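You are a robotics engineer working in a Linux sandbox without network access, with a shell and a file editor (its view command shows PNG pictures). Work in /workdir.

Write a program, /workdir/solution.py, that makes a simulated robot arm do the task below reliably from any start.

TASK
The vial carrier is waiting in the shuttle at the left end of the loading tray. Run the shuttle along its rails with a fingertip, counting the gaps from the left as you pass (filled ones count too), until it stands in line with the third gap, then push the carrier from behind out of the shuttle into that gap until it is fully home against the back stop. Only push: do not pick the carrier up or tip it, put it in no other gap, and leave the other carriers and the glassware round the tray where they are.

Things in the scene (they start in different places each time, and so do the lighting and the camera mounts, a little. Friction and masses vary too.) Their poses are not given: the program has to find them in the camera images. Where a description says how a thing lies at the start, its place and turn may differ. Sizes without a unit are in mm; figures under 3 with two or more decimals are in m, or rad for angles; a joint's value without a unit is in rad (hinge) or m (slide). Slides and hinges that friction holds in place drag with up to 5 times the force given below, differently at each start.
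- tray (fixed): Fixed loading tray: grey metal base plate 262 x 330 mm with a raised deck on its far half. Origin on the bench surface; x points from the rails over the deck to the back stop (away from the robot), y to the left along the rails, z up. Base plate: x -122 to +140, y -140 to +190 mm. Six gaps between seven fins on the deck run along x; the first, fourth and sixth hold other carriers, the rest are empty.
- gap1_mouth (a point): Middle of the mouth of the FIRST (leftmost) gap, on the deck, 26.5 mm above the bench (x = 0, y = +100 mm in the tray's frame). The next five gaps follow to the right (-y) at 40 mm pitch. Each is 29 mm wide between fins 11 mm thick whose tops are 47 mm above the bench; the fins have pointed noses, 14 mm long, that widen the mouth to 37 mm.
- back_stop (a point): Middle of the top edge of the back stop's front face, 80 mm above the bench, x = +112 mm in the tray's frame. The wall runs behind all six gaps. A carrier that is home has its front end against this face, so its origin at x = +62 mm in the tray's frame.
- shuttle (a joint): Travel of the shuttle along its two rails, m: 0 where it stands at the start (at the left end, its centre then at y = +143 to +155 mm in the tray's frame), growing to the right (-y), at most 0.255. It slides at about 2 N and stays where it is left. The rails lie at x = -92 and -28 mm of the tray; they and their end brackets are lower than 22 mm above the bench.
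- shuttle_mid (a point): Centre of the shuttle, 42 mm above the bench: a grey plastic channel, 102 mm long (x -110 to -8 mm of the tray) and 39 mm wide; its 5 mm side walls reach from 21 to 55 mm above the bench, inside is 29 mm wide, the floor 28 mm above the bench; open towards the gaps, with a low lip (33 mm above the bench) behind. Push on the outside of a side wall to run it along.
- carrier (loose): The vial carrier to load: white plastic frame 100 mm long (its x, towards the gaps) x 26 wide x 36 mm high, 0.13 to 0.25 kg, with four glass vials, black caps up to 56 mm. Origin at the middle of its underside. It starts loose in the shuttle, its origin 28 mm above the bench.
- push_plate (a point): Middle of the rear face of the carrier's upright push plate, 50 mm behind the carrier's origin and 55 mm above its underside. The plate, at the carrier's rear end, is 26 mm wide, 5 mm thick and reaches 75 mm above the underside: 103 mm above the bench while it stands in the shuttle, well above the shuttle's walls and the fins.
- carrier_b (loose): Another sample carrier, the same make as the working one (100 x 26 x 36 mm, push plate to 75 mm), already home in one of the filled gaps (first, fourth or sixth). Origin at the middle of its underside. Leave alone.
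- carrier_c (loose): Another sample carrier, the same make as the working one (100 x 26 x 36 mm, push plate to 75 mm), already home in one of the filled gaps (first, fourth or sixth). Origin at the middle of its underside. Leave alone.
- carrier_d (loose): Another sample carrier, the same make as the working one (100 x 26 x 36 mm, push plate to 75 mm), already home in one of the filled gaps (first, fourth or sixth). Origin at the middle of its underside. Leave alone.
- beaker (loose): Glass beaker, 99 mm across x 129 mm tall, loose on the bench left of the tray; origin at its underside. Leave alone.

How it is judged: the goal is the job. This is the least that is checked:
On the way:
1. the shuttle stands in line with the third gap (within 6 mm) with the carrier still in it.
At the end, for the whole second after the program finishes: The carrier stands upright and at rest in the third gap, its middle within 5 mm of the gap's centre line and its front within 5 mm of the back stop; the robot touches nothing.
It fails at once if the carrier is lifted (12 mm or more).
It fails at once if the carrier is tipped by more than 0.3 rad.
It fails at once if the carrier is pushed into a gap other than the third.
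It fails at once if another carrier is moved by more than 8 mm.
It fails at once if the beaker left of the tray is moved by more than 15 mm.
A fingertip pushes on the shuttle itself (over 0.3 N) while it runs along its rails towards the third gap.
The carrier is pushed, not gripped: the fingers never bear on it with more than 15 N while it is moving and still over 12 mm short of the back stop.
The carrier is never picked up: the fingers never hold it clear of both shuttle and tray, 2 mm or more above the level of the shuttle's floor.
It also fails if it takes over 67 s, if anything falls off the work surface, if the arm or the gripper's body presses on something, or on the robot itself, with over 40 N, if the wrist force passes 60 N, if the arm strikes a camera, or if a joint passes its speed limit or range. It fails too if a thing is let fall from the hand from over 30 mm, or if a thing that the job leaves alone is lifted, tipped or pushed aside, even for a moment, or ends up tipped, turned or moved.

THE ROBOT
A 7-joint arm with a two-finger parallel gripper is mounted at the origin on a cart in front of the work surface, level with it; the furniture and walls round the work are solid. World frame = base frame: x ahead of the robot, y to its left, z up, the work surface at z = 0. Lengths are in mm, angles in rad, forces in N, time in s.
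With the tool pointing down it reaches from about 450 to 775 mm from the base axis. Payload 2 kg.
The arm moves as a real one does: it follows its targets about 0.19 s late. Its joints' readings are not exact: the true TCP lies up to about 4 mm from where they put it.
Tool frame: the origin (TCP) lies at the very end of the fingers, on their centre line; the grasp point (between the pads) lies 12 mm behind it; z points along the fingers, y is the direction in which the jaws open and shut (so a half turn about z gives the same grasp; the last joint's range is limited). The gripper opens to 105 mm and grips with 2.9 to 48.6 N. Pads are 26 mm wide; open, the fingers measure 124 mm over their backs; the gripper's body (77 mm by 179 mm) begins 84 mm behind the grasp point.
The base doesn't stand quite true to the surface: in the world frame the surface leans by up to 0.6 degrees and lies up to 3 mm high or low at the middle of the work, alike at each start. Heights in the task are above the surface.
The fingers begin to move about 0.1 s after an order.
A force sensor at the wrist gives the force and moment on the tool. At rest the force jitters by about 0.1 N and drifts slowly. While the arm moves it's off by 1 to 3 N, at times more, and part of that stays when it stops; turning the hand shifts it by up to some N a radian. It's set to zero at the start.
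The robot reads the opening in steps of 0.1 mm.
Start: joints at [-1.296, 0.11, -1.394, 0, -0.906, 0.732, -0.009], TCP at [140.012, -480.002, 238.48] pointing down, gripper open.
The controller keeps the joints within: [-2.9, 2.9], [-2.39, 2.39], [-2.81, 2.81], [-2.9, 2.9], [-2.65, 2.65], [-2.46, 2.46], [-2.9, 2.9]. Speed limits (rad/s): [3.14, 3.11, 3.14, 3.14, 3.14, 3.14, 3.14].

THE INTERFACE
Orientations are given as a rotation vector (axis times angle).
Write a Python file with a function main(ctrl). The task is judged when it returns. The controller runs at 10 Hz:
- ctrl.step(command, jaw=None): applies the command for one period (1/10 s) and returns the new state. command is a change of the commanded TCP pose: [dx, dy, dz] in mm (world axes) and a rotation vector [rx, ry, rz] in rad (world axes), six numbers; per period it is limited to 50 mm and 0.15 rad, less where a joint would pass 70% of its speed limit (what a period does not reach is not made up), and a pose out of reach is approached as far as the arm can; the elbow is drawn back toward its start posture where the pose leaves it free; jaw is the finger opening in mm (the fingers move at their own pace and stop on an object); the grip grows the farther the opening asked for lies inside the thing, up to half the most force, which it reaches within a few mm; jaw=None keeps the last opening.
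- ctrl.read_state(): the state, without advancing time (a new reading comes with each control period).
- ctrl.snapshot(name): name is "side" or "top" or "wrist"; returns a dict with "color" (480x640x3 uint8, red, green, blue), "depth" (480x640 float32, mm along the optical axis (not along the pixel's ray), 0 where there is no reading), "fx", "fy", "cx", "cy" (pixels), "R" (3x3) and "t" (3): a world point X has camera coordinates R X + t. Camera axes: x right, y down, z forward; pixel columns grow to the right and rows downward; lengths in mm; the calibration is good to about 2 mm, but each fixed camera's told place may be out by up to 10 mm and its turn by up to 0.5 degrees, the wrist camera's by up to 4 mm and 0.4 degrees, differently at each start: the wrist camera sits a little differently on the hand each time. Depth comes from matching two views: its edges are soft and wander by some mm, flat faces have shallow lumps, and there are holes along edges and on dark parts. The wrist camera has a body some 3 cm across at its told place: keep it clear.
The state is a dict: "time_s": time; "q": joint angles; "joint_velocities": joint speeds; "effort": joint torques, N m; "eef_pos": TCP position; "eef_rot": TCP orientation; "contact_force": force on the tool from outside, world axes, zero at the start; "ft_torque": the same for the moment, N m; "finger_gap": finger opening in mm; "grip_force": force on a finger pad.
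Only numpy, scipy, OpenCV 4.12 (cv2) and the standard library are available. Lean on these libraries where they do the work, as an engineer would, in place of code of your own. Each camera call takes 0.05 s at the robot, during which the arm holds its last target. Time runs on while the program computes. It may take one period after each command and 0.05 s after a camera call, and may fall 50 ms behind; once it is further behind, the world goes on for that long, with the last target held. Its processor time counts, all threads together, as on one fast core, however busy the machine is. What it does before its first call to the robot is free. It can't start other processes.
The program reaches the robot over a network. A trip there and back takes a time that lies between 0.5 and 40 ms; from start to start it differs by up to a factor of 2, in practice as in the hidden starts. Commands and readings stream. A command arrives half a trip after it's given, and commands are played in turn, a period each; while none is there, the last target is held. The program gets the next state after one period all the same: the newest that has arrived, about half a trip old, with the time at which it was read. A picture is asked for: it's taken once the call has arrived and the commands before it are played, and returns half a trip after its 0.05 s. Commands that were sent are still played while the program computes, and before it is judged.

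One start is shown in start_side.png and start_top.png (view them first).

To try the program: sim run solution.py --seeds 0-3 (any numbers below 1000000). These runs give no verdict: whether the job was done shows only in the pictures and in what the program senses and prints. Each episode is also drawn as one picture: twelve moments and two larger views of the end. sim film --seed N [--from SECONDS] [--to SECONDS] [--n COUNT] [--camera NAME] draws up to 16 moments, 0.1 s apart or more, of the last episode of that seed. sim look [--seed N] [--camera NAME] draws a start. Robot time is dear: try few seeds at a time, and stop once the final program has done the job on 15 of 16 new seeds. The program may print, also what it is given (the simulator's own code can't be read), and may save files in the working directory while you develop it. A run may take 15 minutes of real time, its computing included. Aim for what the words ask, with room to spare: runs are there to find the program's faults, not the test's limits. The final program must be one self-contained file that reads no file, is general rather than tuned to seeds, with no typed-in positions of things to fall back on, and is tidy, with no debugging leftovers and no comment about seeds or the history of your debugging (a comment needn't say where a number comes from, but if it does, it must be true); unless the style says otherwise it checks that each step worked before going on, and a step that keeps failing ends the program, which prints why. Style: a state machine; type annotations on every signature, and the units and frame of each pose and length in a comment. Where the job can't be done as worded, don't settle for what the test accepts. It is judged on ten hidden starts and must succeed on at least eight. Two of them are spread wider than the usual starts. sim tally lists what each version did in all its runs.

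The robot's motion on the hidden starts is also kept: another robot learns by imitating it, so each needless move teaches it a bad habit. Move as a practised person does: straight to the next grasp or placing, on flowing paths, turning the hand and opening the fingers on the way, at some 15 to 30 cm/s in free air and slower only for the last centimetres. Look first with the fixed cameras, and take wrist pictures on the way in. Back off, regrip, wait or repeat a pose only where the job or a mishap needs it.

View /workdir/start_side.png

View /workdir/start_top.png

```bash
cd /workdir; ls -la; sim --help; sim run --help; sim look --help; sim film --help; nproc; python3 -c "import cv2,scipy,numpy;print(cv2.__version__,scipy.__version__,numpy.__version__)"; pip list 2>/dev/null
```

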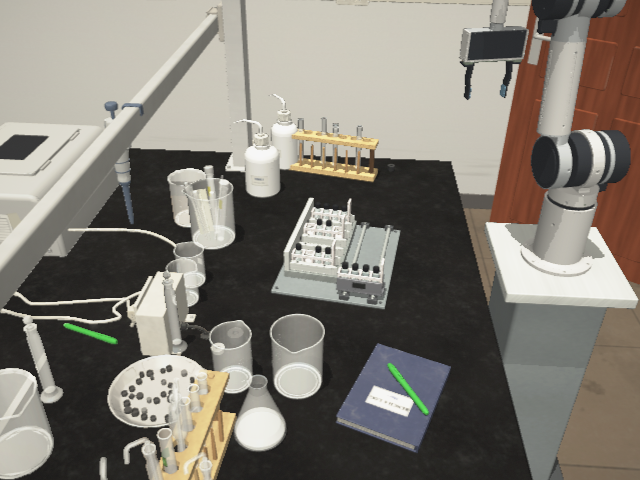

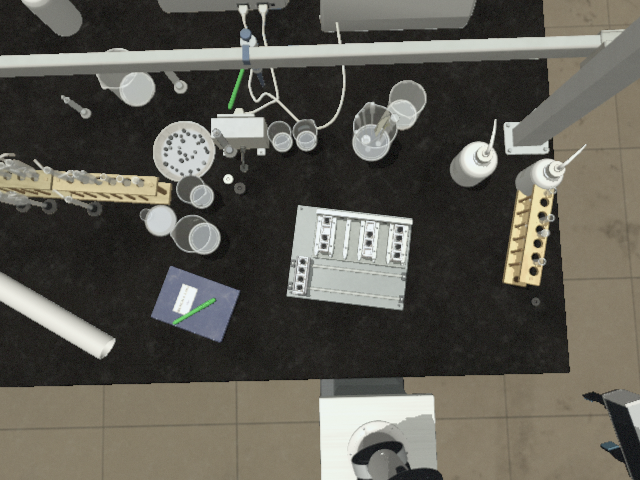

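```text
total 876
drwxr-xr-x  3 agent agent   4096 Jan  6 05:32 .
drwxr-xr-x 23 root  root    4096 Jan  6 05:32 ..
drwxr-xr-x  2 agent agent   4096 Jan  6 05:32 pics
-rw-r--r--  1 agent agent 374664 Jan  1  1970 start_side.png
-rw-r--r--  1 agent agent 506905 Jan  1  1970 start_top.png
usage: sim [-h] {run,look,film,tally} ...

positional arguments:
  {run,look,film,tally}

options:
  -h, --help            show this help message and exit
usage: sim run [-h] [--seeds SEEDS] [--film] program

positional arguments:
  program

options:
  -h, --help     show this help message and exit
  --seeds SEEDS
  --film
usage: sim look [-h] [--seed SEED] [--camera CAMERA]

options:
  -h, --help       show this help message and exit
  --seed SEED
  --camera CAMERA
usage: sim film [-h] [--seed SEED] [--from START] [--to STOP] [--n N]
                [--camera CAMERA]

options:
  -h, --help       show this help message and exit
  --seed SEED
  --from START
  --to STOP
  --n N
  --camera CAMERA
4
4.12.0 1.16.1 2.3.5
```

```bash
cd /workdir; mkdir -p data; cat > grab.py <<'E'
import numpy as np, pickle, os, time
def main(ctrl):
    d={n:ctrl.snapshot(n) for n in ("top","side","wrist")}
    d['top2']=ctrl.snapshot('top')
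    d['s']=ctrl.read_state()
    k=0
    fn='data/g_%d.pkl'%(abs(int(d['top']['t'][0]*1000)))
    pickle.dump(d,open(fn,'wb'))
    print(fn,d['s'])
    for n in ("top","side","wrist"):
        c=d[n]; print(n,c['fx'],c['fy'],c['cx'],c['cy'],np.round(c['R'],3).tolist(),-np.array(c['R']).T@c['t'])
E
sim run grab.py --seeds 0-3; ls data pics
```

```text
seed 0: ran (1.55 s)
  peaks (forces smoothed over 0.04 s; joint_speed as a share of its limit): {'wrist_N': 0.03, 'joint_speed': 0.0}
  printed:
    data/g_135426.pkl {'time_s': 0.25, 'q': array([-1.29589679e+00,  1.10663867e-01, -1.39455569e+00,  7.58527060e-05,
           -9.06106747e-01,  7.31700333e-01, -8.89229733e-03]), 'joint_velocities': array([ 4.43552324e-04, -5.51023161e-05, -5.28922253e-04, -3.31935610e-04,
            4.93547607e-04,  2.94720183e-03,  3.21953130e-04]), 'effort': array([ 5.15092920e-02, -2.10253669e+01,  1.76624856e+01, -5.44515229e-01,
            1.51011272e+00,  5.30566382e-02, -6.10675435e-03]), 'eef_pos': array([ 139.96660755, -479.71852578,  237.87180081]), 'eef_rot': array([-1.88429581e+00, -2.51240161e+00, -1.46143318e-03]), 'contact_force': array([-0.09354408, -0.17012085, -0.0150586 ]), 'ft_torque': array([-0.00801535,  0.00536594,  0.00640063]), 'grip_force': 0.0, 'finger_gap': 105.14}
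    top 489.1861875409645 489.1861875409645 324.7111584698862 240.75389440738144 [[-0.0, -1.0, -0.0], [-0.996, 0.0, -0.088], [0.088, 0.0, -0.996]] [ 464.6481657   134.81988131 1390.94180316]
    side 618.5342268932797 618.5342268932797 320.17145564671233 241.6196775157829 [[-1.0, -0.025, -0.012], [-0.004, 0.553, -0.833], [0.027, -0.833, -0.552]] [ 518.02724252 1326.14375276  883.60542928]
    wrist 410.6561238025973 410.6561238025973 315.7381001110948 240.5128989014551 [[-0.959, -0.282, -0.0], [-0.272, 0.926, 0.262], [-0.074, 0.252, -0.965]] [ 160.18844792 -554.76067189  415.54465877]
seed 1: ran (1.57 s)
  peaks (forces smoothed over 0.04 s; joint_speed as a share of its limit): {'wrist_N': 0.03, 'joint_speed': 0.0}
  printed:
    data/g_133084.pkl {'time_s': 0.2583, 'q': array([-1.29589141e+00,  1.10656971e-01, -1.39455561e+00,  7.70280958e-05,
           -9.06105031e-01,  7.31700453e-01, -8.89122372e-03]), 'joint_velocities': array([-2.39552123e-04,  4.80453736e-05,  2.46573640e-04, -6.09396052e-04,
           -1.48661379e-03,  1.04796535e-03, -1.28631195e-03]), 'effort': array([ -0.1147723 , -21.13306551,  17.64818141,  -0.49118373,
             1.45514185,  -0.04030975,  -0.08380869]), 'eef_pos': array([ 139.96990657, -479.71853038,  237.87540381]), 'eef_rot': array([-1.88429482e+00, -2.51241175e+00, -1.45472209e-03]), 'contact_force': array([-0.1185855 ,  0.09840765, -0.05458325]), 'ft_torque': array([-0.00313278, -0.00418194, -0.00807814]), 'grip_force': 0.0, 'finger_gap': 105.14}
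    top 489.1861875409645 489.1861875409645 324.7111584698862 240.75389440738144 [[-0.019, -1.0, 0.001], [-0.998, 0.019, -0.064], [0.064, -0.002, -0.998]] [ 459.50321354  125.65246828 1383.24882525]
    side 618.5342268932797 618.5342268932797 320.17145564671233 241.6196775157829 [[-1.0, -0.009, -0.009], [0.002, 0.562, -0.827], [0.013, -0.827, -0.562]] [ 535.64104675 1330.67863469  907.35617162]
    wrist 410.6561238025973 410.6561238025973 315.7381001110948 240.5128989014551 [[-0.959, -0.282, -0.0], [-0.272, 0.926, 0.262], [-0.074, 0.252, -0.965]] [ 160.18803041 -554.76068179  415.5403633 ]
seed 2: ran (1.57 s)
  peaks (forces smoothed over 0.04 s; joint_speed as a share of its limit): {'wrist_N': 0.03, 'joint_speed': 0.0}
  printed:
    data/g_141186.pkl {'time_s': 0.2667, 'q': array([-1.29588932e+00,  1.10658754e-01, -1.39456082e+00,  8.14881008e-05,
           -9.06102628e-01,  7.31702865e-01, -8.89911969e-03]), 'joint_velocities': array([-0.00050213,  0.00101643, -0.00025939,  0.00055204,  0.00073936,
           -0.00116656, -0.00016172]), 'effort': array([ -0.12774706, -21.0161756 ,  17.58313089,  -0.59497297,
             1.47409727,  -0.02468534,   0.04759527]), 'eef_pos': array([ 139.97218629, -479.71593653,  237.87226031]), 'eef_rot': array([-1.88428018e+00, -2.51241915e+00, -1.46695774e-03]), 'contact_force': array([ 0.08342326, -0.05160264,  0.02639598]), 'ft_torque': array([ 0.00130785,  0.00369178, -0.00587855]), 'grip_force': 0.0, 'finger_gap': 105.14}
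    top 489.1861875409645 489.1861875409645 324.7111584698862 240.75389440738144 [[-0.03, -1.0, -0.008], [-0.996, 0.031, -0.087], [0.087, 0.006, -0.996]] [ 449.16920807  116.15750489 1416.53575451]
    side 618.5342268932797 618.5342268932797 320.17145564671233 241.6196775157829 [[-0.999, -0.021, -0.027], [0.01, 0.567, -0.824], [0.032, -0.824, -0.566]] [ 541.84089639 1328.09741673  903.16717346]
    wrist 410.6561238025973 410.6561238025973 315.7381001110948 240.5128989014551 [[-0.959, -0.282, -0.0], [-0.272, 0.926, 0.262], [-0.074, 0.252, -0.965]] [ 160.1901723  -554.76565629  415.53483535]
seed 3: ran (1.57 s)
  peaks (forces smoothed over 0.04 s; joint_speed as a share of its limit): {'wrist_N': 0.03, 'joint_speed': 0.0}
  printed:
    data/g_125849.pkl {'time_s': 0.2667, 'q': array([-1.29589550e+00,  1.10657481e-01, -1.39455834e+00,  6.77174537e-05,
           -9.06106014e-01,  7.31710765e-01, -8.90132807e-03]), 'joint_velocities': array([-1.06052491e-03, -1.78225349e-04,  1.18736870e-03,  7.98024869e-04,
            6.85049732e-05,  1.68961948e-03, -3.34030748e-05]), 'effort': array([-1.20126808e-01, -2.10147846e+01,  1.76182547e+01, -4.79462249e-01,
            1.43581061e+00,  9.59640620e-03,  1.38816984e-02]), 'eef_pos': array([ 139.96291116, -479.7154856 ,  237.87389275]), 'eef_rot': array([-1.88427772e+00, -2.51240310e+00, -1.45699027e-03]), 'contact_force': array([-0.03503641,  0.09857277, -0.16489372]), 'ft_torque': array([-0.00193781,  0.00362984,  0.00596997]), 'grip_force': 0.0, 'finger_gap': 105.14}
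    top 489.1861875409645 489.1861875409645 324.7111584698862 240.75389440738144 [[-0.012, -1.0, -0.003], [-0.997, 0.013, -0.071], [0.071, 0.002, -0.997]] [ 463.97401094  115.99058462 1410.65848989]
    side 618.5342268932797 618.5342268932797 320.17145564671233 241.6196775157829 [[-0.998, -0.057, 0.018], [-0.047, 0.564, -0.825], [0.037, -0.824, -0.565]] [ 517.49493826 1327.43133955  900.47886634]
    wrist 410.6561238025973 410.6561238025973 315.7381001110948 240.5128989014551 [[-0.959, -0.282, -0.0], [-0.272, 0.926, 0.262], [-0.074, 0.252, -0.965]] [ 160.18905019 -554.7623427   415.54200203]
4 run
data:
g_125849.pkl
g_133084.pkl
g_135426.pkl
g_141186.pkl

pics:
```

```bash
cd /workdir; cat > v.py <<'E'
import pickle,glob,numpy as np,cv2
def cloud(c):
    v,u=np.mgrid[:480,:640]; z=c['depth']
    P=np.stack([(u-c['cx'])/c['fx']*z,(v-c['cy'])/c['fy']*z,z],-1)
    return (P-c['t'])@np.array(c['R'])
rows=[]
for f in sorted(glob.glob('data/g_*')):
    d=pickle.load(open(f,'rb'))
    r=[]
    for n,(x0,y0) in (('top',(260,170)),('side',(250,160))):
        c=d[n];W=cloud(c)
        h=cv2.applyColorMap(np.clip((W[...,2]+10)*2,0,255).astype('u1'),cv2.COLORMAP_TURBO);h[c['depth']==0]=0
        for im in (c['color'][...,::-1],h):
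            r.append(cv2.resize(im[y0:y0+170,x0:x0+190],None,fx=2.5,fy=2.5,interpolation=cv2.INTER_NEAREST))
    rows.append(np.hstack(r))
cv2.imwrite('a.png',np.vstack(rows))
cv2.imwrite('w.png',d['wrist']['color'][...,::-1])
E
python3 v.py; ls run; ls pics; sim look --seed 1
```

View /workdir/a.png

View /workdir/w.png

```text
picture: /workdir/pics/look_1.png
ls: cannot access 'run': No such file or directory
```

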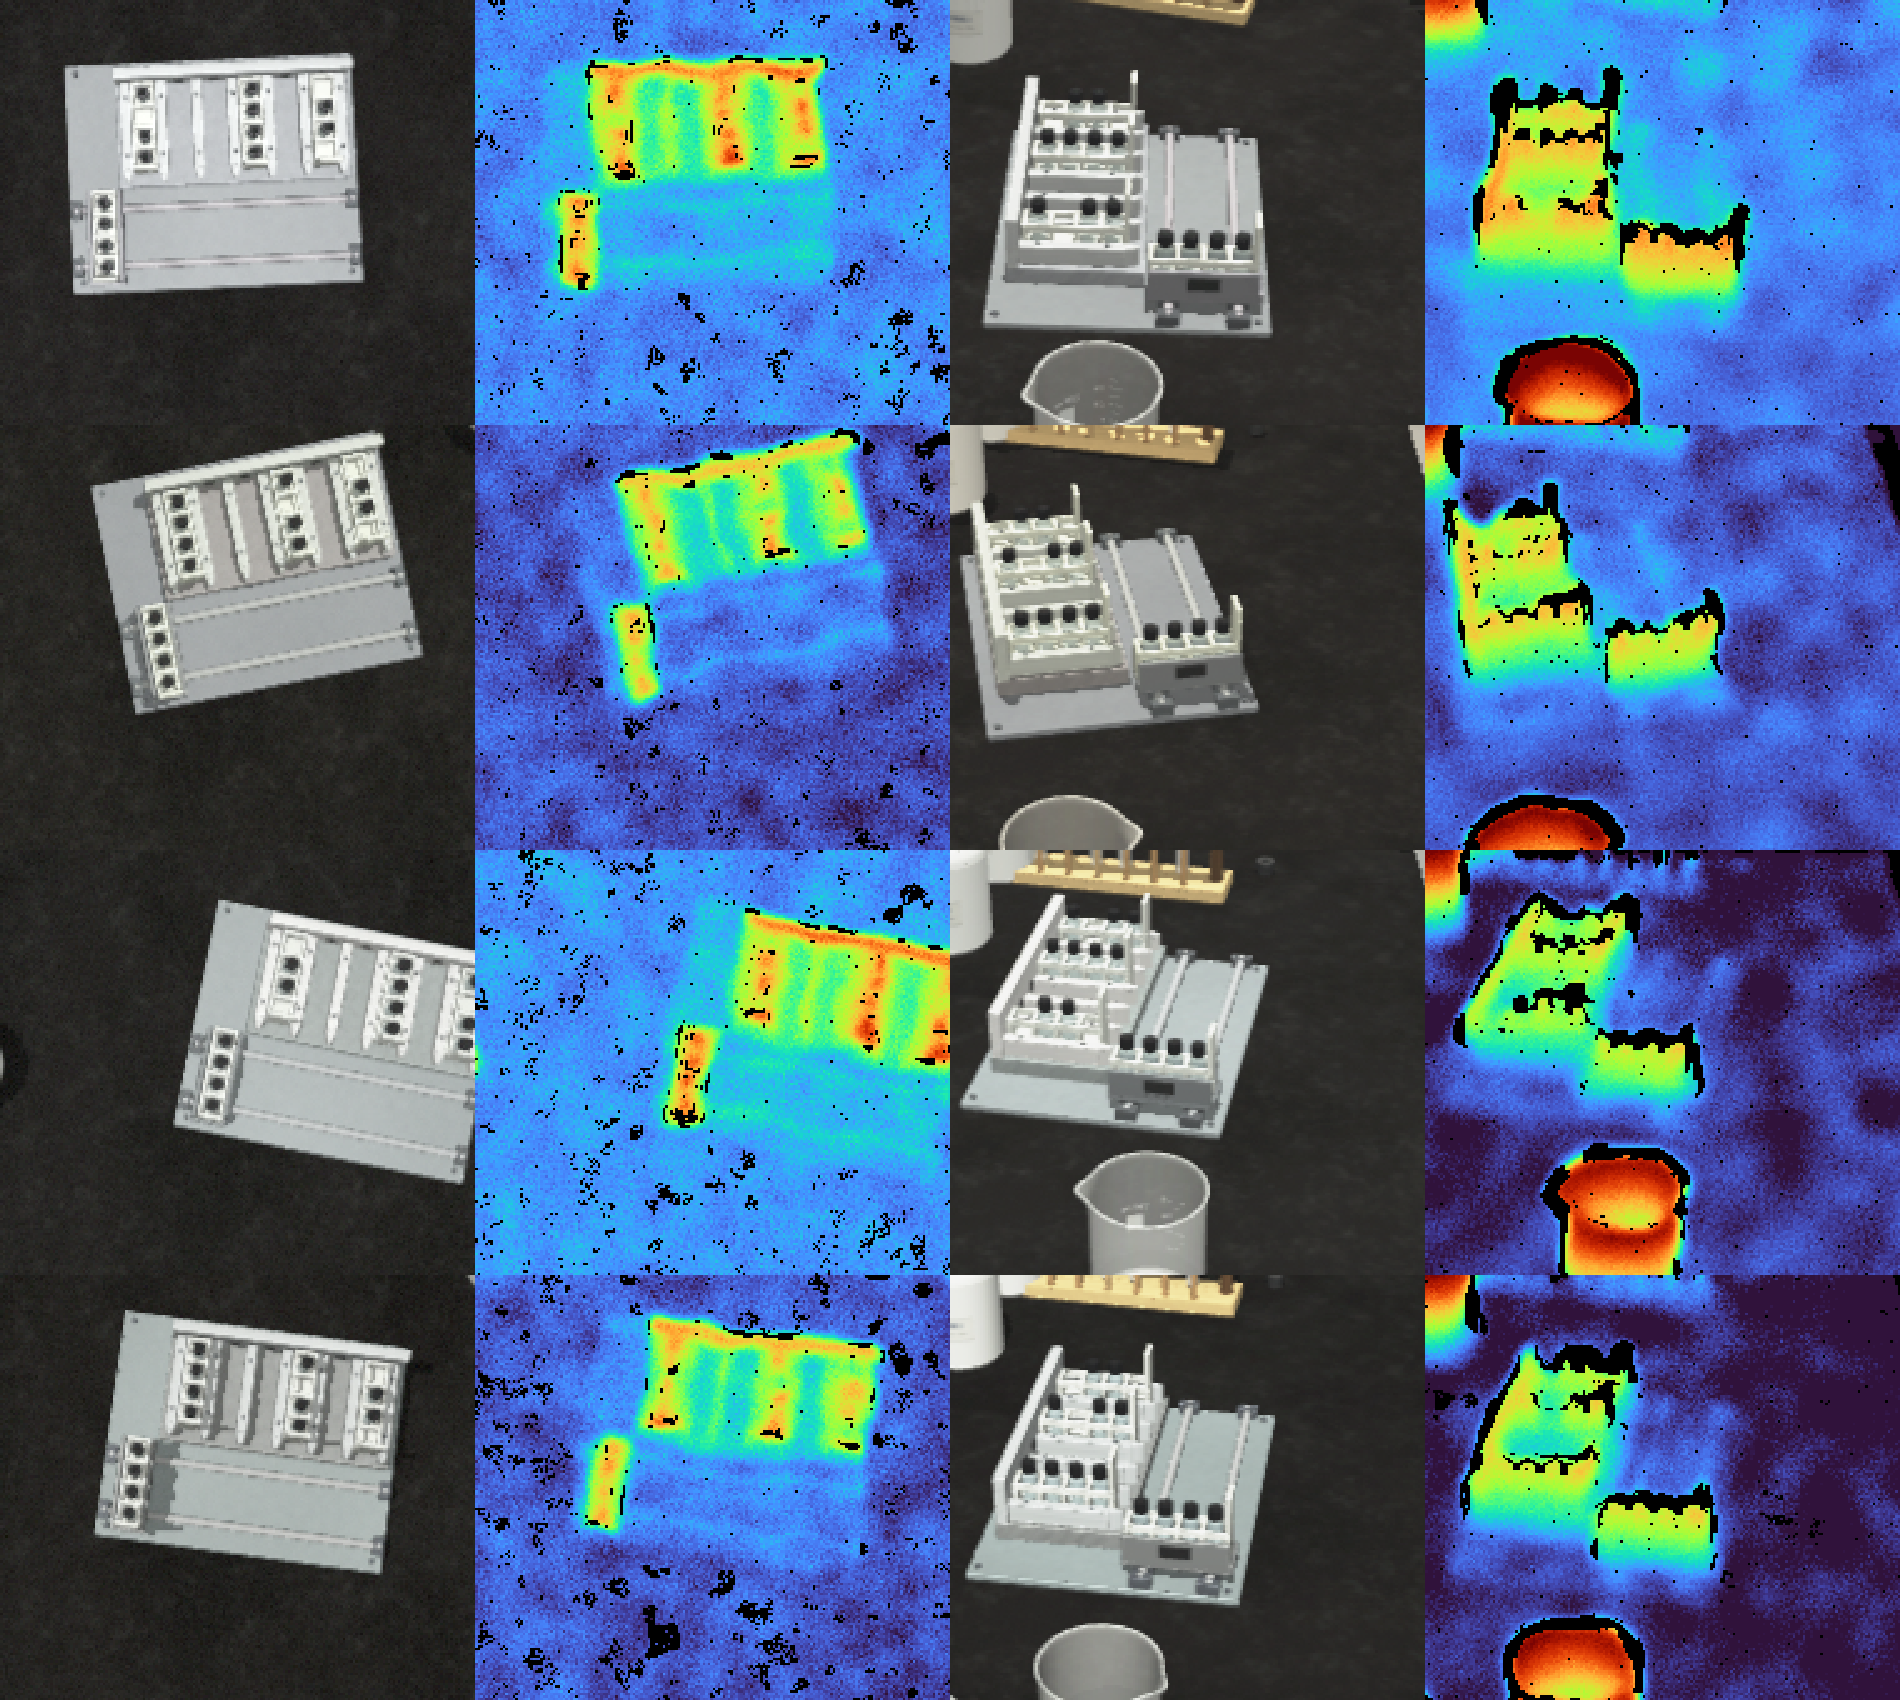

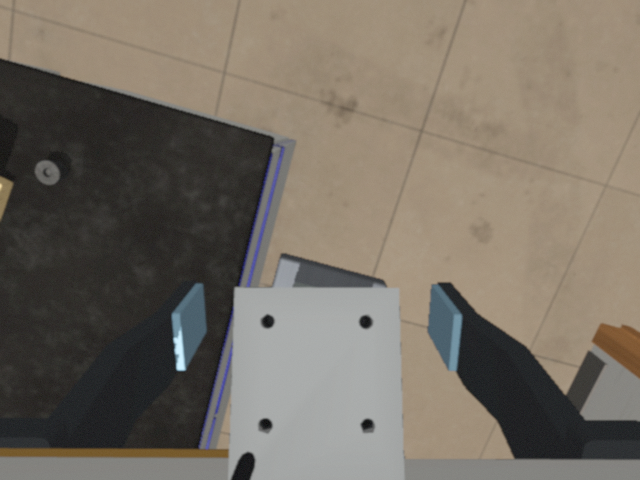

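```bash
cd /workdir; cat > v2.py <<'E'
import pickle,glob,numpy as np,cv2
from scipy.spatial.transform import Rotation as Ro
np.set_printoptions(precision=3,suppress=True)
r=[]
for f in sorted(glob.glob('data/g_*')):
    d=pickle.load(open(f,'rb'));c=d['wrist'];s=d['s']
    Rt=Ro.from_rotvec(s['eef_rot']).as_matrix()
    C=-c['R'].T@c['t']
    print(Rt, Rt.T@(C-s['eef_pos']), Rt.T@c['R'].T)
    print(c['depth'][370,320],c['depth'][330,190],c['depth'][330,445],c['depth'][470,100],c['depth'][200,100])
    h=cv2.applyColorMap(np.clip(c['depth']/3,0,255).astype('u1'),cv2.COLORMAP_TURBO);h[c['depth']==0]=0
    r.append(np.hstack([c['color'][...,::-1],h]))
cv2.imwrite('w.png',np.vstack(r[:3]))
E
python3 v2.py
```

View /workdir/w.png

View /workdir/pics/look_1.png

```text
[[-0.28   0.96  -0.   ]
 [ 0.96   0.28   0.001]
 [ 0.001  0.    -1.   ]] [ -77.452   -1.583 -177.78 ] [[-0.002  0.965  0.261]
 [-1.    -0.002 -0.   ]
 [-0.    -0.261  0.965]]
61.716774 171.72385 164.88412 68.453285 414.17
[[-0.28   0.96  -0.   ]
 [ 0.96   0.28   0.001]
 [ 0.001  0.    -1.   ]] [ -77.448   -1.587 -177.776] [[-0.002  0.965  0.261]
 [-1.    -0.002 -0.   ]
 [-0.    -0.261  0.965]]
64.19547 181.90146 158.47649 70.91522 418.7116
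[[-0.28   0.96  -0.   ]
 [ 0.96   0.28   0.001]
 [ 0.001  0.    -1.   ]] [ -77.448   -1.583 -177.784] [[-0.002  0.965  0.261]
 [-1.    -0.002 -0.   ]
 [-0.    -0.261  0.965]]
64.05271 167.77576 167.33336 72.3907 413.52704
[[-0.28   0.96  -0.   ]
 [ 0.96   0.28   0.001]
 [ 0.001  0.    -1.   ]] [ -77.454   -1.589 -177.774] [[-0.002  0.965  0.261]
 [-1.    -0.002 -0.   ]
 [-0.    -0.261  0.965]]
65.888245 171.74387 165.42627 73.07895 420.30588
```

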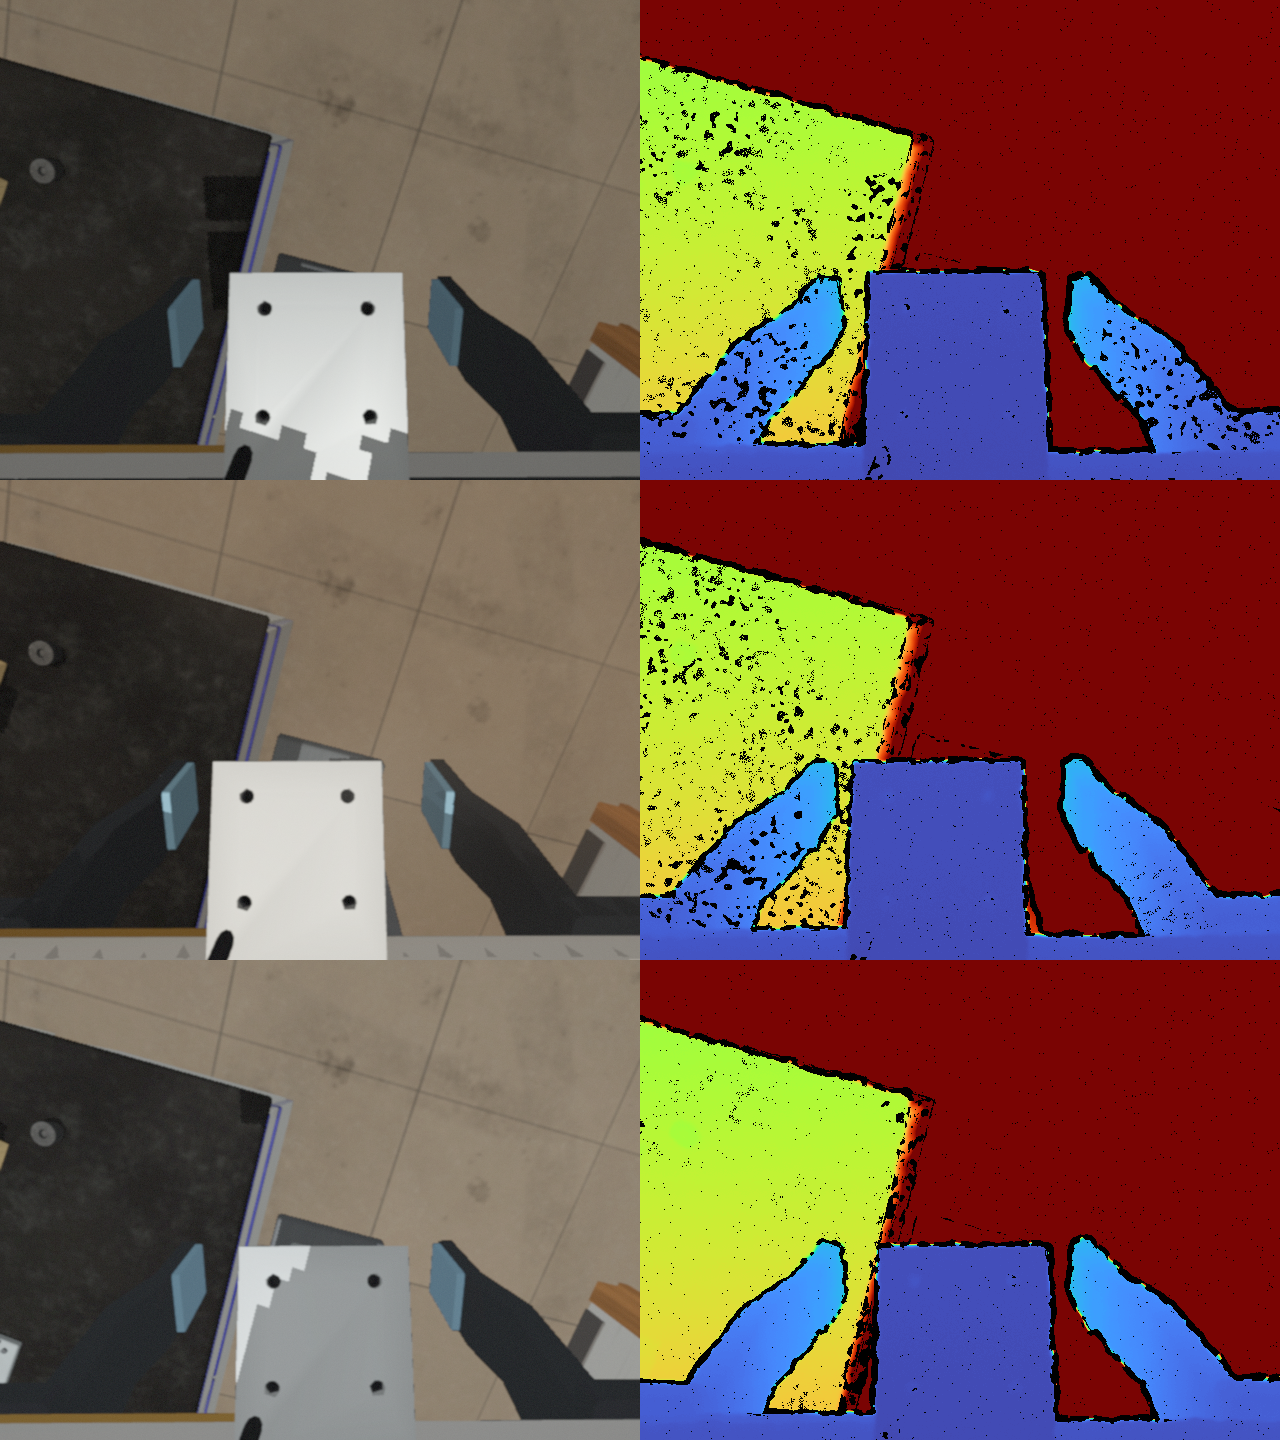

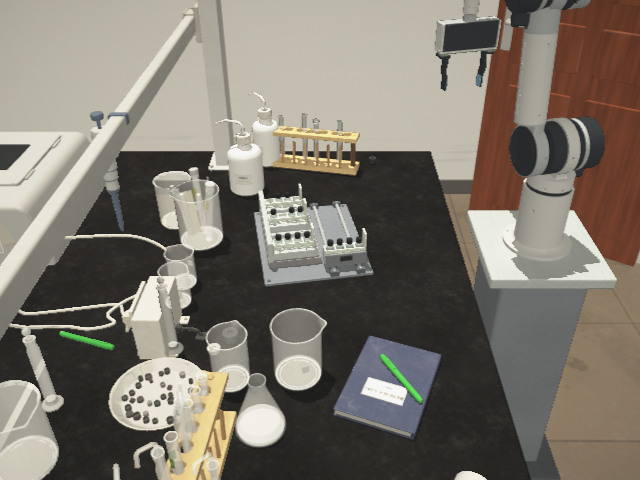

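```bash
cd /workdir; cat > v3.py <<'E'
import pickle,glob,numpy as np,cv2,time
from scipy.spatial.transform import Rotation as Ro
np.set_printoptions(precision=2,suppress=True)
def cloud(c):
    v,u=np.mgrid[:480,:640]; z=c['depth']
    P=np.stack([(u-c['cx'])/c['fx']*z,(v-c['cy'])/c['fy']*z,z],-1)
    return (P-c['t'])@np.array(c['R'])
ims=[]
for f in sorted(glob.glob('data/g_*'))[2:4]:
    d=pickle.load(open(f,'rb'));c=d['wrist'];s=d['s']
    Rt=Ro.from_rotvec(s['eef_rot']).as_matrix()
    m=(c['depth']>0)&(c['depth']<230)
    P=(cloud(c)[m]-s['eef_pos'])@Rt; col=c['color'][m][:,::-1]
    im=np.full((640,1300,3),255,'u1')
    for k in range(0,160,10):
        cv2.line(im,(0,600-4*k),(1300,600-4*k),(200,200,255),1)
    for k in range(-100,101,10):
        cv2.line(im,(400+4*k,0),(400+4*k,640),(200,200,255) if k else (0,0,255),1)
    for k in range(-60,41,10):
        cv2.line(im,(1100+4*k,0),(1100+4*k,640),(200,255,200) if k else (0,0,255),1)
    r=np.clip(600+4*P[:,2],0,639).astype(int)
    im[r,np.clip(400+4*P[:,1],0,1299).astype(int)]=col
    im[r,np.clip(1100+4*P[:,0],0,1299).astype(int)]=col
    ims.append(im)
cv2.imwrite('a.png',np.vstack(ims))
d=pickle.load(open(f,'rb'))
cv2.imwrite('w.png',np.hstack([cv2.resize(d['side']['color'][0:130,420:560,::-1],None,fx=6,fy=6,interpolation=cv2.INTER_CUBIC),cv2.resize(d['top']['color'][350:480,520:640,::-1],None,fx=6,fy=6,interpolation=cv2.INTER_CUBIC)]))
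E
python3 v3.py
```

View /workdir/a.png

View /workdir/w.png

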